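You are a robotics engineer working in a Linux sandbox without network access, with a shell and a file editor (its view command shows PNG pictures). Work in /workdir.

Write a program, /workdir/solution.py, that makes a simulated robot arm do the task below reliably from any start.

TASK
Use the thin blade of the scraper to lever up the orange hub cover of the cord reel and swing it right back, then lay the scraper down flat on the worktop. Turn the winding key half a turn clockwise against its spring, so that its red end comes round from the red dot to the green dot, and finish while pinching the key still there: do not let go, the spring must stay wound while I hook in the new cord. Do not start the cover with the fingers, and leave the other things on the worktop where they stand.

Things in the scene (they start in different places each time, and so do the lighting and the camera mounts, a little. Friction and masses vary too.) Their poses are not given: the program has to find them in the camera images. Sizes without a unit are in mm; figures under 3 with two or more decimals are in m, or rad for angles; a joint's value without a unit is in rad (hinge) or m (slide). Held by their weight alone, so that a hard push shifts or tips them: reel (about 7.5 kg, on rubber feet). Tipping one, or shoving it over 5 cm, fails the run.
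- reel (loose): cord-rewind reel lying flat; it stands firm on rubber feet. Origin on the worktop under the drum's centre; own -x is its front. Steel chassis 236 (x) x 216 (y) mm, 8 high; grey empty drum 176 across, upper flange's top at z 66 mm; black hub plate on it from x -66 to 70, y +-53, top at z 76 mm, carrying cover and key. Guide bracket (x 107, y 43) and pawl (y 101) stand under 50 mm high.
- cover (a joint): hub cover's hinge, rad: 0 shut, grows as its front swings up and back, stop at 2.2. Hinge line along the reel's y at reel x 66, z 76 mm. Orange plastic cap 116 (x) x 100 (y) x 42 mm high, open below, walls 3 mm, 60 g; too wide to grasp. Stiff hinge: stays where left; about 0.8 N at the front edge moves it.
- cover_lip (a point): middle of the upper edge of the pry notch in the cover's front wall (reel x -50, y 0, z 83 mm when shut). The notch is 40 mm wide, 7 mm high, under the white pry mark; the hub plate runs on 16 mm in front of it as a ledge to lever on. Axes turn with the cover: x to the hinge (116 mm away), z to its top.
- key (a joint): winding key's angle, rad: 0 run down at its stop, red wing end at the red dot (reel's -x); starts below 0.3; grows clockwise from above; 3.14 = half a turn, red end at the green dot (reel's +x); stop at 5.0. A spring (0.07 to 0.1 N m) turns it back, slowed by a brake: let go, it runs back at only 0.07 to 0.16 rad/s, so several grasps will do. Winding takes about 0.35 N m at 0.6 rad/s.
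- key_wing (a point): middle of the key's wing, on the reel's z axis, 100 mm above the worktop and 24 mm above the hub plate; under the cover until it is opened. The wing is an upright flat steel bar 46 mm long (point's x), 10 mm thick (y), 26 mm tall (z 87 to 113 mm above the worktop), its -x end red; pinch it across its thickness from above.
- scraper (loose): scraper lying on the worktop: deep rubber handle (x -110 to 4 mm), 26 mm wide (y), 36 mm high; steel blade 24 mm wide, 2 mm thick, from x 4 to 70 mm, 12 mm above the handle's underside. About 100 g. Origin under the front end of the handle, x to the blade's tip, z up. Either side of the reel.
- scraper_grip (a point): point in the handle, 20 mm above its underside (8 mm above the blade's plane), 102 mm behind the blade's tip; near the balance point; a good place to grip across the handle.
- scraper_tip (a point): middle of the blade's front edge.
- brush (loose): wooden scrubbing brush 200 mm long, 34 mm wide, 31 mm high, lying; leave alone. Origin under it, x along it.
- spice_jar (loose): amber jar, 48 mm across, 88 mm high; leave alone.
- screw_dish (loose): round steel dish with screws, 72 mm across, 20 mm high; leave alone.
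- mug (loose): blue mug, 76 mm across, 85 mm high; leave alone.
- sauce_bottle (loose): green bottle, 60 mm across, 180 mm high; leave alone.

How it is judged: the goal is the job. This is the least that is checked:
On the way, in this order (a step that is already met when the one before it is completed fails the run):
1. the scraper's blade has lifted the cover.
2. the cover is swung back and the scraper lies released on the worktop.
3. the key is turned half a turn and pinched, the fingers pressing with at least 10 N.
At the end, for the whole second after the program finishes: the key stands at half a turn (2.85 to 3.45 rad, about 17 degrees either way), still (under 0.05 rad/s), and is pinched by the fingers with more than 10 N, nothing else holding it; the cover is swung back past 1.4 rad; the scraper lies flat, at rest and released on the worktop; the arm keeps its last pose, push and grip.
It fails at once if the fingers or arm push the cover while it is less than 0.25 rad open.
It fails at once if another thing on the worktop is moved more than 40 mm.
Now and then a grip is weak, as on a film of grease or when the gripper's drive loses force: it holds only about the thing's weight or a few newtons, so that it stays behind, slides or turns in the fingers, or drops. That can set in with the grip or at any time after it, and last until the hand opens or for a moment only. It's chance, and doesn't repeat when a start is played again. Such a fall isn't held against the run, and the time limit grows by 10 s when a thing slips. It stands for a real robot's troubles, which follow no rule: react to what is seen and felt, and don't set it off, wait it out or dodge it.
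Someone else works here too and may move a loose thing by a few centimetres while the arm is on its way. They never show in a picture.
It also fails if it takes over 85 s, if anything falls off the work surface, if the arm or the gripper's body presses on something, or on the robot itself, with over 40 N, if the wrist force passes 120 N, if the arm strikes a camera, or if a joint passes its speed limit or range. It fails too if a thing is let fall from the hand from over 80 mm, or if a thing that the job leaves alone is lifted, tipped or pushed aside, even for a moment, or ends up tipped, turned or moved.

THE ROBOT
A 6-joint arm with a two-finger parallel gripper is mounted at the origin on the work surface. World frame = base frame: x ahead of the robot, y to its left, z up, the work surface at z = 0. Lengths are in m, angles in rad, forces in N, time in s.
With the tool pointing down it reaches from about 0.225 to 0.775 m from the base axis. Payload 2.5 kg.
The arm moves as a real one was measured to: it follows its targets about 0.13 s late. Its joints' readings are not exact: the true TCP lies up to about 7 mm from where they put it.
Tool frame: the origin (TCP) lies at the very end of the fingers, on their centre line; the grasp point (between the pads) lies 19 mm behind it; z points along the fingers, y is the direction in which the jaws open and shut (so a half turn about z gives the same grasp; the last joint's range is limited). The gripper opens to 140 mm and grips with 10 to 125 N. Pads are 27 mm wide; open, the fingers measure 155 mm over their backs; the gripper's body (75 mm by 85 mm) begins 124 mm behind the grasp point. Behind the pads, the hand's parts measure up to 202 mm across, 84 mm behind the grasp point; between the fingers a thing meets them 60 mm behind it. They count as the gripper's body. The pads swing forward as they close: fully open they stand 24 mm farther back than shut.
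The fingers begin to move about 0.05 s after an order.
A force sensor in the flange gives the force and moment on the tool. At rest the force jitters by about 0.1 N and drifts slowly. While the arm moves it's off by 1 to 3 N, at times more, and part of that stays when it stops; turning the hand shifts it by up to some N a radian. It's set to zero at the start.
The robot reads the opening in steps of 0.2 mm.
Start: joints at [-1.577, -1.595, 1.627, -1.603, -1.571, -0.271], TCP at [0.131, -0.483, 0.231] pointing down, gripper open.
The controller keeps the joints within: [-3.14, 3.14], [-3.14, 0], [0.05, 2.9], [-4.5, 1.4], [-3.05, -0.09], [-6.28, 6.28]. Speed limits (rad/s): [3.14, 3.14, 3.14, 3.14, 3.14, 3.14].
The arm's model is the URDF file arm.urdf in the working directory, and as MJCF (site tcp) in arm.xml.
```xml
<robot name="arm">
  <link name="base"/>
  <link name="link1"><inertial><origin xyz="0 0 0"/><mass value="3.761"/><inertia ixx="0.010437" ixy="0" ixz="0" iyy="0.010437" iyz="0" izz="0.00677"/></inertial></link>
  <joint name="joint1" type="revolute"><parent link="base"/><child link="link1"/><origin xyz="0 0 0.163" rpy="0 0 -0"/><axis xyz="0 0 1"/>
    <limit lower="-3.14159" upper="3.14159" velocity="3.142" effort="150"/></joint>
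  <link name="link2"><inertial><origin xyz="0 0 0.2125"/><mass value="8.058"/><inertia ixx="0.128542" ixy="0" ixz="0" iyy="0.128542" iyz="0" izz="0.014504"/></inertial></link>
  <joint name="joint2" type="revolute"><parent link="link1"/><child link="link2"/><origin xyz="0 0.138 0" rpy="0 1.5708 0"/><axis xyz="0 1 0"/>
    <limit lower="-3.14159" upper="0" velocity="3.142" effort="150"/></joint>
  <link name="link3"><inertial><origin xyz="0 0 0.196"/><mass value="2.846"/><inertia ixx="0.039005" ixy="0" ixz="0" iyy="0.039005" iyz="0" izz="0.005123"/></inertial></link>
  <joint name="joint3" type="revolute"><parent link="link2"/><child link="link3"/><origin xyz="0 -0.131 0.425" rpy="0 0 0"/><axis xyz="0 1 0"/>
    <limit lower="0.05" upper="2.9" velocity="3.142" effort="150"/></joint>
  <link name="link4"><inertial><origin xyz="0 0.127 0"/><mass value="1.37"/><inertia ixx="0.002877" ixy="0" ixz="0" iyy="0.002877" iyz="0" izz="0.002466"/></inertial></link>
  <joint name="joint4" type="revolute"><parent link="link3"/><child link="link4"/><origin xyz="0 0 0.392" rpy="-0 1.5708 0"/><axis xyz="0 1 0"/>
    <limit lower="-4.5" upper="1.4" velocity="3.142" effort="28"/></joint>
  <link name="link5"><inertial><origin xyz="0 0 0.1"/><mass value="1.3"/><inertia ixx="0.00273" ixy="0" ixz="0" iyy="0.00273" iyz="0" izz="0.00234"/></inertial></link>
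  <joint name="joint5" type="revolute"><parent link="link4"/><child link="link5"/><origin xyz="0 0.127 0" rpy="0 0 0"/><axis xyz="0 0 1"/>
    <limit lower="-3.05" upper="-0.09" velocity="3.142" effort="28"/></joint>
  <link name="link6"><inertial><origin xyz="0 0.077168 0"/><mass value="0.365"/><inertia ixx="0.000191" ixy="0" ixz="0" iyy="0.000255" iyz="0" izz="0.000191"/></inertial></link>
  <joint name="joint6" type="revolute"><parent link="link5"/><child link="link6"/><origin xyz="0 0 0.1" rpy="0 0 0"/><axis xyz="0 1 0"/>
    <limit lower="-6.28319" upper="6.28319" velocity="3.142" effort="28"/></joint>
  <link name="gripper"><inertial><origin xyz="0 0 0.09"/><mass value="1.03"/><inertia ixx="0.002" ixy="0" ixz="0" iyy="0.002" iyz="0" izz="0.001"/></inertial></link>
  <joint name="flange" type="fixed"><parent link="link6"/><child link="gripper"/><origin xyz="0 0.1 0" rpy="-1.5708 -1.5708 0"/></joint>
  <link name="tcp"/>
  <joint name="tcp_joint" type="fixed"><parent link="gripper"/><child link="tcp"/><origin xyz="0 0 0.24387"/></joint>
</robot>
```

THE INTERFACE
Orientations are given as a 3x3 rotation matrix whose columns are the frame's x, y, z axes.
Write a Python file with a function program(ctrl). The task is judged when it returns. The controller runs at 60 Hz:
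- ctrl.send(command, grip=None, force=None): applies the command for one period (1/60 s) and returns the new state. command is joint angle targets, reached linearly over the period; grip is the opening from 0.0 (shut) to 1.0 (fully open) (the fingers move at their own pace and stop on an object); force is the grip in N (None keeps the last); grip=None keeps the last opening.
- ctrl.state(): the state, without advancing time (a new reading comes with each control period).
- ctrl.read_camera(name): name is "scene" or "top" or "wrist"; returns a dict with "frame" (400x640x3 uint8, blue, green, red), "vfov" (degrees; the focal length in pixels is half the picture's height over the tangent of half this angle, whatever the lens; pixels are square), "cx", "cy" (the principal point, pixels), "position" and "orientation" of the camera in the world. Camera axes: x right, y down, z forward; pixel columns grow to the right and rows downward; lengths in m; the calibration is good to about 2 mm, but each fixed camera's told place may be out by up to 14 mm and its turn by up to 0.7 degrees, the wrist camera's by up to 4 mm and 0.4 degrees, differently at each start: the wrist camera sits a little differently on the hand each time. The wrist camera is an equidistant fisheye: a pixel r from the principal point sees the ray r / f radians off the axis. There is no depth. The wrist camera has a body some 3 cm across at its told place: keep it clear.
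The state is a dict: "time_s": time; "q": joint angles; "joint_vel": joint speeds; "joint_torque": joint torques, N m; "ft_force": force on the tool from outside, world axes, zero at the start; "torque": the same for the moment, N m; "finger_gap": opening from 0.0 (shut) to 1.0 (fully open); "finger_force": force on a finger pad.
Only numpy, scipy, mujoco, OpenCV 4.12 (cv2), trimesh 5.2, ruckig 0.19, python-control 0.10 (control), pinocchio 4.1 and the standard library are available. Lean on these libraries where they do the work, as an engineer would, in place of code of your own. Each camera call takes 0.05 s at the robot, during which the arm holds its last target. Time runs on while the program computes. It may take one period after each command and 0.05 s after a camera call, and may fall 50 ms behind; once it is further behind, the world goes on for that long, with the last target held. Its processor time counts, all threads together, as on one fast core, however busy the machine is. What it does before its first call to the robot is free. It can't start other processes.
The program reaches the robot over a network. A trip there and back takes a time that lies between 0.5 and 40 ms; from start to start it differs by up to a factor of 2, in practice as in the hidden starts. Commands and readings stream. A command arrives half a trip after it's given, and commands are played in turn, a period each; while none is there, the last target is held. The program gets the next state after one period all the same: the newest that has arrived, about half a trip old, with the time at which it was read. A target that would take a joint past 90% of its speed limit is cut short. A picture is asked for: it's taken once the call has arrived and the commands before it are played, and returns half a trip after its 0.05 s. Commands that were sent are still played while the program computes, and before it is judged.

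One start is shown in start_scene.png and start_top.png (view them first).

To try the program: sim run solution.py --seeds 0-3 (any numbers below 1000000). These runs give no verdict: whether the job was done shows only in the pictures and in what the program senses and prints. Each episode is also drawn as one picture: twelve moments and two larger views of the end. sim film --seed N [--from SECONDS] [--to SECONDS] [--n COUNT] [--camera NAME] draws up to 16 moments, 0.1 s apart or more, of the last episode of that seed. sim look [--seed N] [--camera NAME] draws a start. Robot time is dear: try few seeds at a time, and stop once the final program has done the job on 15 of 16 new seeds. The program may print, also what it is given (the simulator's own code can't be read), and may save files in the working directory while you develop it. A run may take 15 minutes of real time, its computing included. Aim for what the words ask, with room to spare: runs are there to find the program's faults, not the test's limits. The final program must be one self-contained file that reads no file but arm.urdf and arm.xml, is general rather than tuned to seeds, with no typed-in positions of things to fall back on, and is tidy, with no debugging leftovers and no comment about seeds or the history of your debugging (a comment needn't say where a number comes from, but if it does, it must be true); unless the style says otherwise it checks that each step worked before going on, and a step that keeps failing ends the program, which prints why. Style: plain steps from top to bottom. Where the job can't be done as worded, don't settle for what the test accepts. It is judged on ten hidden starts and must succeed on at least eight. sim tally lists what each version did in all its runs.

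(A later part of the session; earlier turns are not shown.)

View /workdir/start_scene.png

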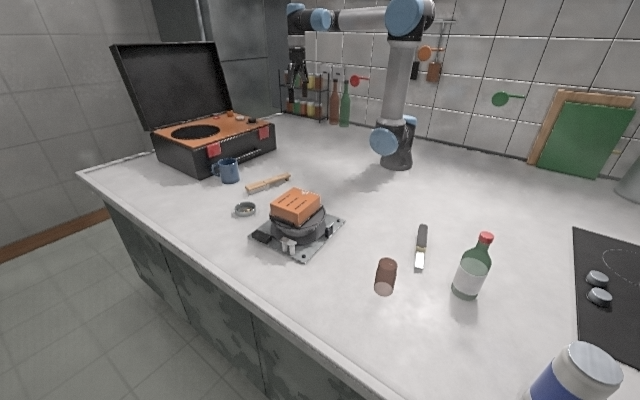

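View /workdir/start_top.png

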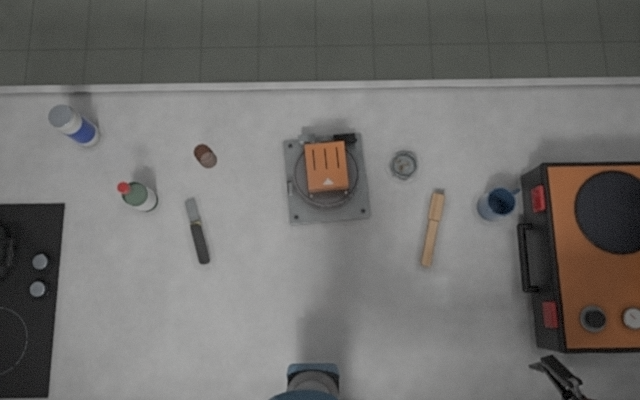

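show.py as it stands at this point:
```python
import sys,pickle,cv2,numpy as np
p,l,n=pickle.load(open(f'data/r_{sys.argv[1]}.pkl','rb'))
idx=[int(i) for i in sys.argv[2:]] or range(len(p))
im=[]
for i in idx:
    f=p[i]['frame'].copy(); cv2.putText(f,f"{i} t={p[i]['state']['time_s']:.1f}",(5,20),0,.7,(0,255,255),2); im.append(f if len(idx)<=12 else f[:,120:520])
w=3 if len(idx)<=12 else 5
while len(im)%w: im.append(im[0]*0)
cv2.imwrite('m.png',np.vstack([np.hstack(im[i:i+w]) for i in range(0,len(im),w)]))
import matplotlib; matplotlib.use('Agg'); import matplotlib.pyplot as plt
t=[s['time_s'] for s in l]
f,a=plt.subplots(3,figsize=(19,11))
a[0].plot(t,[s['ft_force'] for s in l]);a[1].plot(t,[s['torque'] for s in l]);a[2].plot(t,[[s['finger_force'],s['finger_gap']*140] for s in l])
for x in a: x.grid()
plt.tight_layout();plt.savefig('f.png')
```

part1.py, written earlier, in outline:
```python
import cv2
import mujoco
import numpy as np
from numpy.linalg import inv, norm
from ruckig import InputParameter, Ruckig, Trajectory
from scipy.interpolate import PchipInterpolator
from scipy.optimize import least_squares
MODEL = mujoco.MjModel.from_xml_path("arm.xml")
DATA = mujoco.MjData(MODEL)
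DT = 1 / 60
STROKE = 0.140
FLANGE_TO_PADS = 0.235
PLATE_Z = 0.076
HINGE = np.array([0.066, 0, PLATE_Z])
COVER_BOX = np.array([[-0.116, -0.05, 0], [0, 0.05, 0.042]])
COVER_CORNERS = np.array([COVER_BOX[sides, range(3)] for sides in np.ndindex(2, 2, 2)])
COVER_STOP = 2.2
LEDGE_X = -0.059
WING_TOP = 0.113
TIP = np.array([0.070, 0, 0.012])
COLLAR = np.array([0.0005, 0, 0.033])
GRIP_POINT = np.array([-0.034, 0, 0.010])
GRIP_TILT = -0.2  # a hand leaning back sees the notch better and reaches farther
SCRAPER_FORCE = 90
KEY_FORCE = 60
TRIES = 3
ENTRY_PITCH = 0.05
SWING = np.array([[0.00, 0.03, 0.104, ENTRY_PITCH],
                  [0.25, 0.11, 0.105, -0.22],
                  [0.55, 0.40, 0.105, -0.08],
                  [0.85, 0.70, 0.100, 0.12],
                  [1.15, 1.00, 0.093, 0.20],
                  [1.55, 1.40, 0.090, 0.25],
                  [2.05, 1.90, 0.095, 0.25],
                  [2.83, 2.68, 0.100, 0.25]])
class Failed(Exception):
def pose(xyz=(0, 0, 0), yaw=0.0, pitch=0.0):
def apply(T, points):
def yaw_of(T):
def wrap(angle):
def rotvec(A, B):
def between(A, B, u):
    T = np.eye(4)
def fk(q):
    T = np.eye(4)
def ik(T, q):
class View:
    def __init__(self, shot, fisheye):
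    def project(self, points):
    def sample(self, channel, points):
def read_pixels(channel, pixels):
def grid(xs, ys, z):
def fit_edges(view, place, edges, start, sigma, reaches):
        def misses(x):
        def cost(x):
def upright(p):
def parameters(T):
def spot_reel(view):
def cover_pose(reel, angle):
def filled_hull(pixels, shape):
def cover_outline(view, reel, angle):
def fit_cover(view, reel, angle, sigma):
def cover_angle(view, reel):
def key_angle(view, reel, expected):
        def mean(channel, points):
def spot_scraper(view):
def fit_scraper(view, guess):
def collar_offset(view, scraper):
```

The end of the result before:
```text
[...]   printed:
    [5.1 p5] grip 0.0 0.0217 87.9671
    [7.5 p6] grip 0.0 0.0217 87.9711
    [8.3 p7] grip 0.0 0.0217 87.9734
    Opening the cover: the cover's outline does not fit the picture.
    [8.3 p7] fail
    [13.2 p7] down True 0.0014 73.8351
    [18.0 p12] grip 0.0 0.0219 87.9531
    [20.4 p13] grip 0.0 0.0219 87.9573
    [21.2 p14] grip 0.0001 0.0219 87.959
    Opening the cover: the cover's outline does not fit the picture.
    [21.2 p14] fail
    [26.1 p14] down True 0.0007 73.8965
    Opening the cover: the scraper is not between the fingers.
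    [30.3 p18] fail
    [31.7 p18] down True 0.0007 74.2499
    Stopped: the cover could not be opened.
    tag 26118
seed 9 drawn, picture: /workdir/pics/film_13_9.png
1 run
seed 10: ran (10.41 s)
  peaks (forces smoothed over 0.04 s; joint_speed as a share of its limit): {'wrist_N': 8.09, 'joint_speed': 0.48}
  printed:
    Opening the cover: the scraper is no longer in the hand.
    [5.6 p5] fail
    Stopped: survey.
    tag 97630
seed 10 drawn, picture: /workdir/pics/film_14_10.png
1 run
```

```bash
cd /workdir; python3 show.py 26118 6 7 14 17 18 16; cp m.png m1.png; python3 show.py 97630 1 3 4 5 6 7 8 9; python3 -c "
import pickle
p,l,n=pickle.load(open('data/r_97630.pkl','rb'))
print(n)
for s in l:
  if 4.4<s['time_s']<5.7: print(round(s['time_s'],2),round(s['finger_gap']*140,1),round(s['finger_force'],1),s['ft_force'].round(1))
"
```

View /workdir/m1.png

View /workdir/m.png

```text
[(2.3583, 2, ('scraper', array([0.50609927, 0.35816548, 0.00446372, 0.27712911]), np.float64(0.009252006092720899))), (3.2333, 3, ('scraper', array([0.50645888, 0.3586697 , 0.00381767, 0.28162739]), np.float64(0.0007625823461563372))), (4.2667, 4, ('scraper', array([0.50630028, 0.3587195 , 0.00349283, 0.28166216]), np.float64(0.00016731772104907564))), (5.625, 6, ('fail',))]
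4.42 57.9 0.0 [ 1.7 -2.4  0.1]
4.43 56.7 0.0 [ 1.9 -2.5 -0. ]
4.45 55.2 0.0 [ 1.8 -2.3  0.1]
4.47 53.4 0.0 [ 1.7 -2.3  0.3]
4.48 51.6 0.0 [ 1.8 -2.4  0.3]
4.5 49.6 0.0 [ 1.7 -2.2  0.1]
4.52 47.9 0.0 [ 1.7 -2.3  0.2]
4.53 46.1 0.0 [ 1.6 -2.5 -0. ]
4.55 44.1 0.0 [ 1.7 -2.2  0. ]
4.57 42.4 0.0 [ 1.6 -2.3 -0.1]
4.58 40.6 0.0 [ 1.7 -2.3  0.1]
4.6 38.8 0.0 [ 1.8 -2.3  0. ]
4.62 36.8 0.0 [ 1.8 -2.3  0.1]
4.63 35.1 0.0 [ 1.7 -2.3  0.1]
4.65 33.3 0.0 [ 1.7 -2.7  0.1]
4.67 31.5 0.0 [ 1.8 -2.3  0.1]
4.68 29.5 0.4 [ 2.6 -5.   0.3]
4.7 27.8 0.0 [ 1.4 -2.1  0.1]
4.72 26.0 1.4 [ 1.3 -1.9  0.5]
4.73 24.8 27.9 [ 2.1 -2.8  1.8]
4.75 23.8 51.9 [ 0.6 -3.4  3.6]
4.77 22.9 75.0 [ 0.6 -2.6  4.5]
4.78 22.3 87.9 [ 1.4 -2.1  2.1]
4.8 22.3 88.0 [-0.  -3.   4.7]
4.82 22.3 88.0 [-0.3 -2.9  6.2]
4.83 22.3 88.0 [-0.4 -2.8  6.2]
4.85 22.3 88.0 [-0.1 -2.8  5.8]
4.87 22.3 88.0 [-0.3 -2.9  5.7]
4.88 22.3 88.0 [-0.2 -2.8  5.8]
4.9 22.3 88.0 [-0.3 -3.   5.9]
4.92 22.3 88.2 [ 1.1 -2.7  4.8]
4.93 22.3 88.2 [ 0.5 -2.9  4.9]
4.95 22.3 88.2 [ 0.7 -2.7  5.1]
5.04 25.8 6.5 [ 2.1 -2.5 -0.2]
5.06 25.8 3.9 [ 2.  -2.3 -0.1]
5.08 25.8 3.0 [ 1.7 -2.3 -0.2]
5.09 25.8 2.6 [ 1.8 -2.3 -0.4]
5.11 25.8 2.4 [ 1.8 -2.5 -0.8]
5.12 25.8 2.3 [ 1.2 -2.3 -1.3]
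5.14 25.8 2.2 [ 1.  -2.7 -1.3]
5.16 25.8 2.2 [ 0.9 -2.4 -1.2]
5.17 25.8 2.2 [ 1.1 -2.1 -1.7]
5.19 25.8 2.1 [ 0.8 -1.8 -2.5]
5.21 25.8 2.1 [ 0.8 -1.9 -1.8]
5.22 25.8 2.0 [ 1.2 -2.7 -1.3]
5.24 25.8 2.0 [ 1.4 -2.3 -1.2]
5.26 25.8 1.9 [ 1.4 -2.4 -1.6]
5.28 25.8 1.8 [ 2.  -2.7 -1.5]
5.29 25.8 1.8 [ 1.8 -3.1 -1.2]
5.31 25.8 1.7 [ 2.3 -2.9 -0.7]
5.33 25.8 1.6 [ 2.6 -2.8 -0.6]
5.34 25.8 1.6 [ 2.2 -2.7 -0.7]
5.36 25.8 1.5 [ 2.  -2.5 -0.8]
5.38 25.8 1.4 [ 2.4 -2.3 -0.5]
5.39 25.8 1.3 [ 2.5 -2.7 -0.7]
5.41 25.8 1.4 [ 2.5 -2.2 -0.5]
5.42 25.8 1.6 [ 2.  -3.  -0.8]
5.44 25.8 1.8 [ 2.1 -3.1 -0.2]
5.46 25.6 2.0 [ 1.9 -3.1 -0.1]
5.47 25.2 2.0 [ 2.  -3.   0.2]
5.49 24.4 1.9 [ 1.7 -2.2 -0.1]
5.51 19.1 0.1 [ 2.  -1.9  0.4]
5.53 12.2 0.0 [ 1.6 -2.1  0.1]
5.54 5.5 0.0 [ 1.4 -2.5 -0.3]
5.56 1.8 0.0 [ 0.9 -2.4 -0.2]
5.58 0.6 0.0 [ 1.4 -2.2 -0.1]
5.59 0.2 0.0 [ 1.2 -2.1  0.2]
5.61 0.0 0.0 [ 1.4 -2.3  0.1]
5.62 0.0 0.0 [ 1.1 -2.4 -0.3]
```

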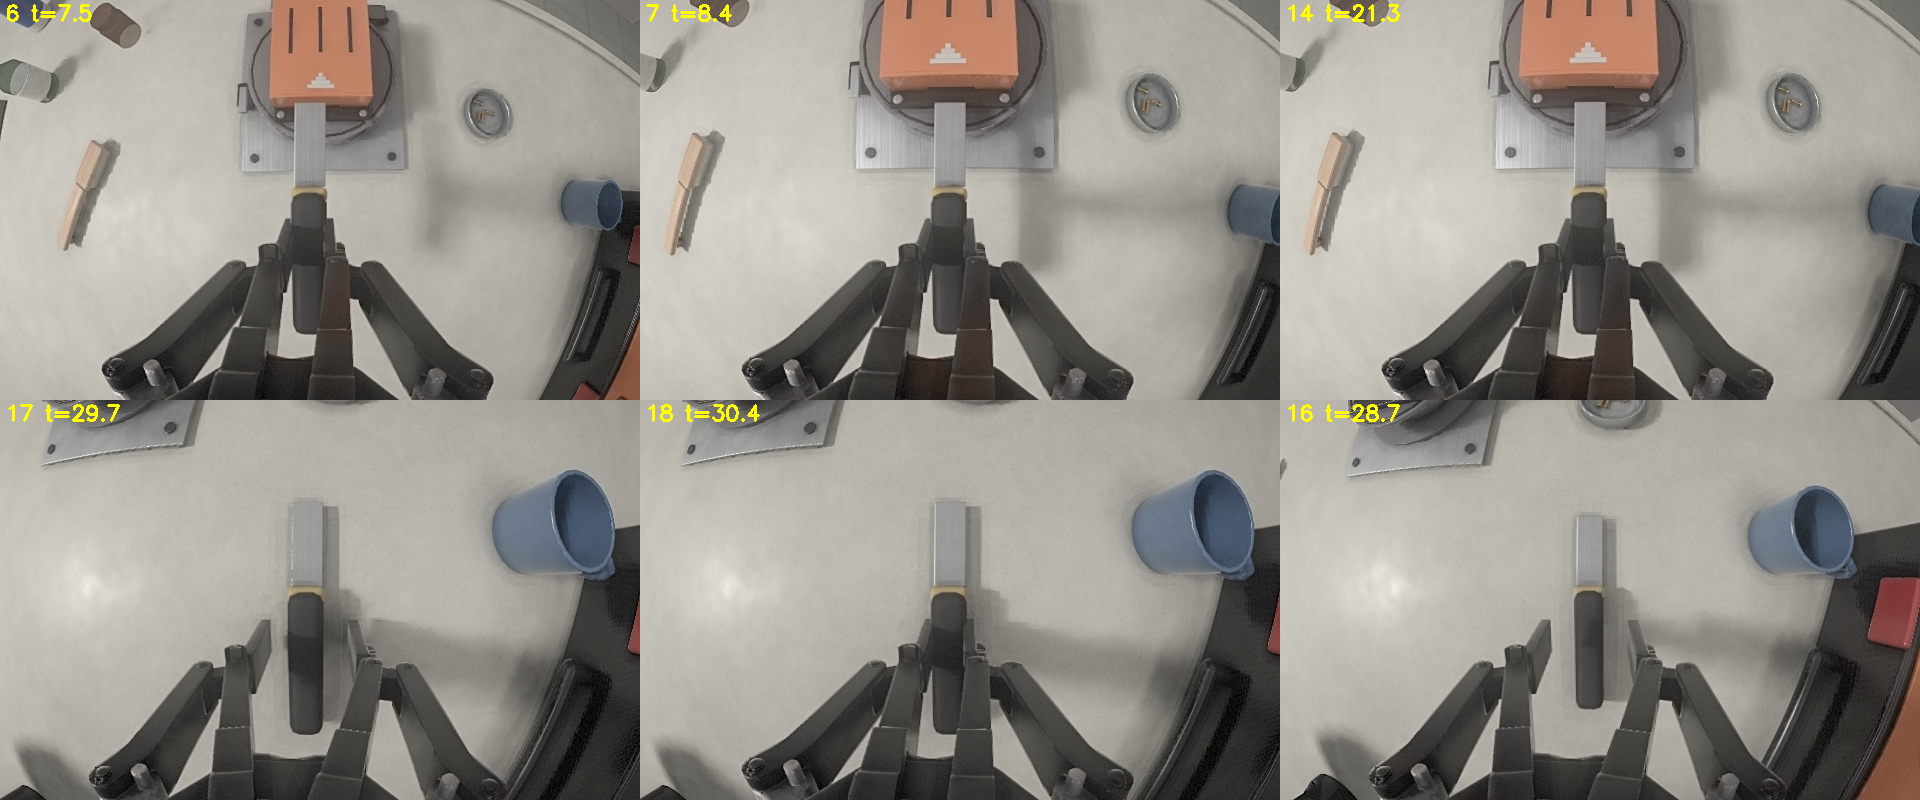

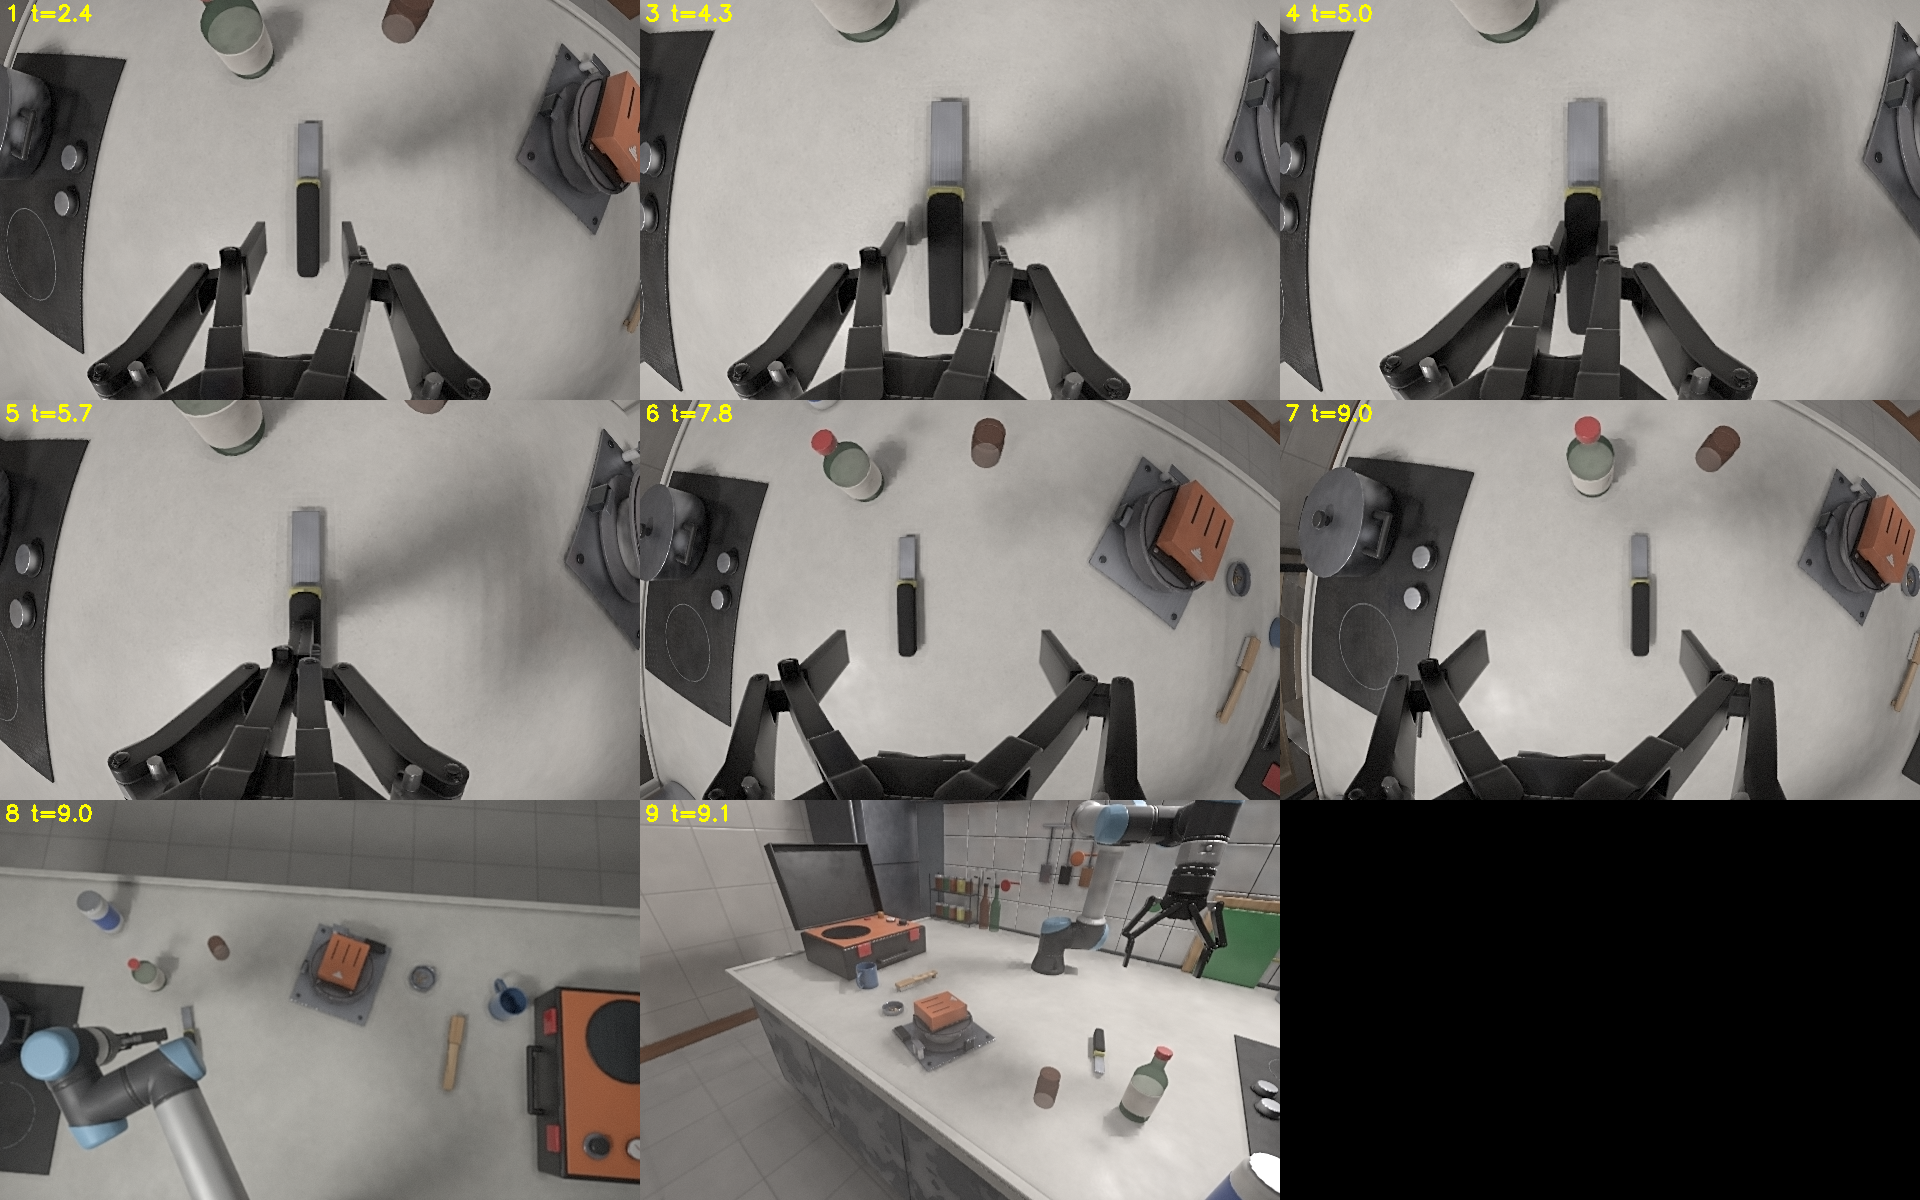

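```bash
cd /workdir; python3 show.py 26028 9 10 11 12 13; cp m.png m1.png; python3 show.py 15056 7 8 9 10 11; python3 -c "
import cv2,numpy as np
cv2.imwrite('m.png',np.vstack([cv2.imread('m.png'),cv2.imread('m1.png')]))"
cat > t4.py <<'E'
from part1 import *
import pickle,glob,time
np.set_printoptions(precision=2,suppress=True,linewidth=160)
rows=[]
for f in sorted(glob.glob('data/r_*')):
    p,l,n=pickle.load(open(f,'rb'))
    if len(p)<9: continue
    r=[]
    for i in (3,7):
        v=View(p[i],True)
        if i==3: r+= [p[i]['frame'][170:210,280:340],cv2.cvtColor(np.clip(v.yellow*600,0,255).astype(np.uint8),8)[170:210,280:340]]; r=[cv2.resize(x,(180,120)) for x in r]
        else: r+= [p[i]['frame'][:120,220:400],cv2.cvtColor((v.orange*255).astype(np.uint8),8)[:120,220:400]]
    rows.append(np.hstack(r))
    print(f,p[3]['frame'][190,300:312].mean(0),p[7]['frame'][30:40,260:280].mean((0,1)),p[7]['frame'][79:82,260:280].mean((0,1)),p[7]['frame'][200:220,150:200].mean((0,1)))
cv2.imwrite('m1.png',np.vstack(rows))
E
python3 t4.py
```

View /workdir/m.png

View /workdir/m1.png

View /workdir/f.png

```text
data/r_14608.pkl [126.67 167.25 186.17] [124.25 151.14 214.84] [ 53.62  72.9  116.6 ] [192.13 198.48 202.31]
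data/r_15056.pkl [129.92 162.75 171.75] [134.66 156.1  204.26] [ 49.13  68.7  106.45] [186.64 192.19 193.87]
data/r_26028.pkl [ 94.92 125.17 131.5 ] [ 93.6  121.79 180.39] [ 77.92 102.47 153.65] [172.77 179.46 182.6 ]
data/r_26118.pkl [116.58 151.75 168.5 ] [106.07 134.76 199.72] [ 89.95 108.93 155.17] [199.19 207.22 210.8 ]
data/r_34865.pkl [110.75 154.75 172.  ] [100.74 131.15 194.96] [ 72.87  93.25 139.15] [195.85 198.01 202.83]
data/r_49206.pkl [108.17 142.33 152.25] [ 87.39 113.5  165.73] [ 54.15  72.27 109.92] [167.28 169.79 171.91]
data/r_66477.pkl [ 87.17 116.17 128.08] [102.19 127.37 197.81] [ 77.3   98.57 159.05] [203.92 208.09 212.15]
data/r_69846.pkl [104.08 140.92 154.83] [100.4  125.63 190.2 ] [ 58.22  74.57 119.52] [185.6  188.55 194.04]
data/r_86545.pkl [ 85.75 115.25 120.75] [100.14 126.71 188.63] [ 89.95 110.2  160.08] [198.68 201.33 203.62]
data/r_91891.pkl [114.33 154.92 164.  ] [103.19 134.69 197.86] [ 90.83 119.45 176.73] [189.23 196.54 200.44]
data/r_97630.pkl [103.17 139.42 143.92] [172.26 177.01 180.7 ] [171.77 176.92 180.75] [166.52 170.92 174.43]
```

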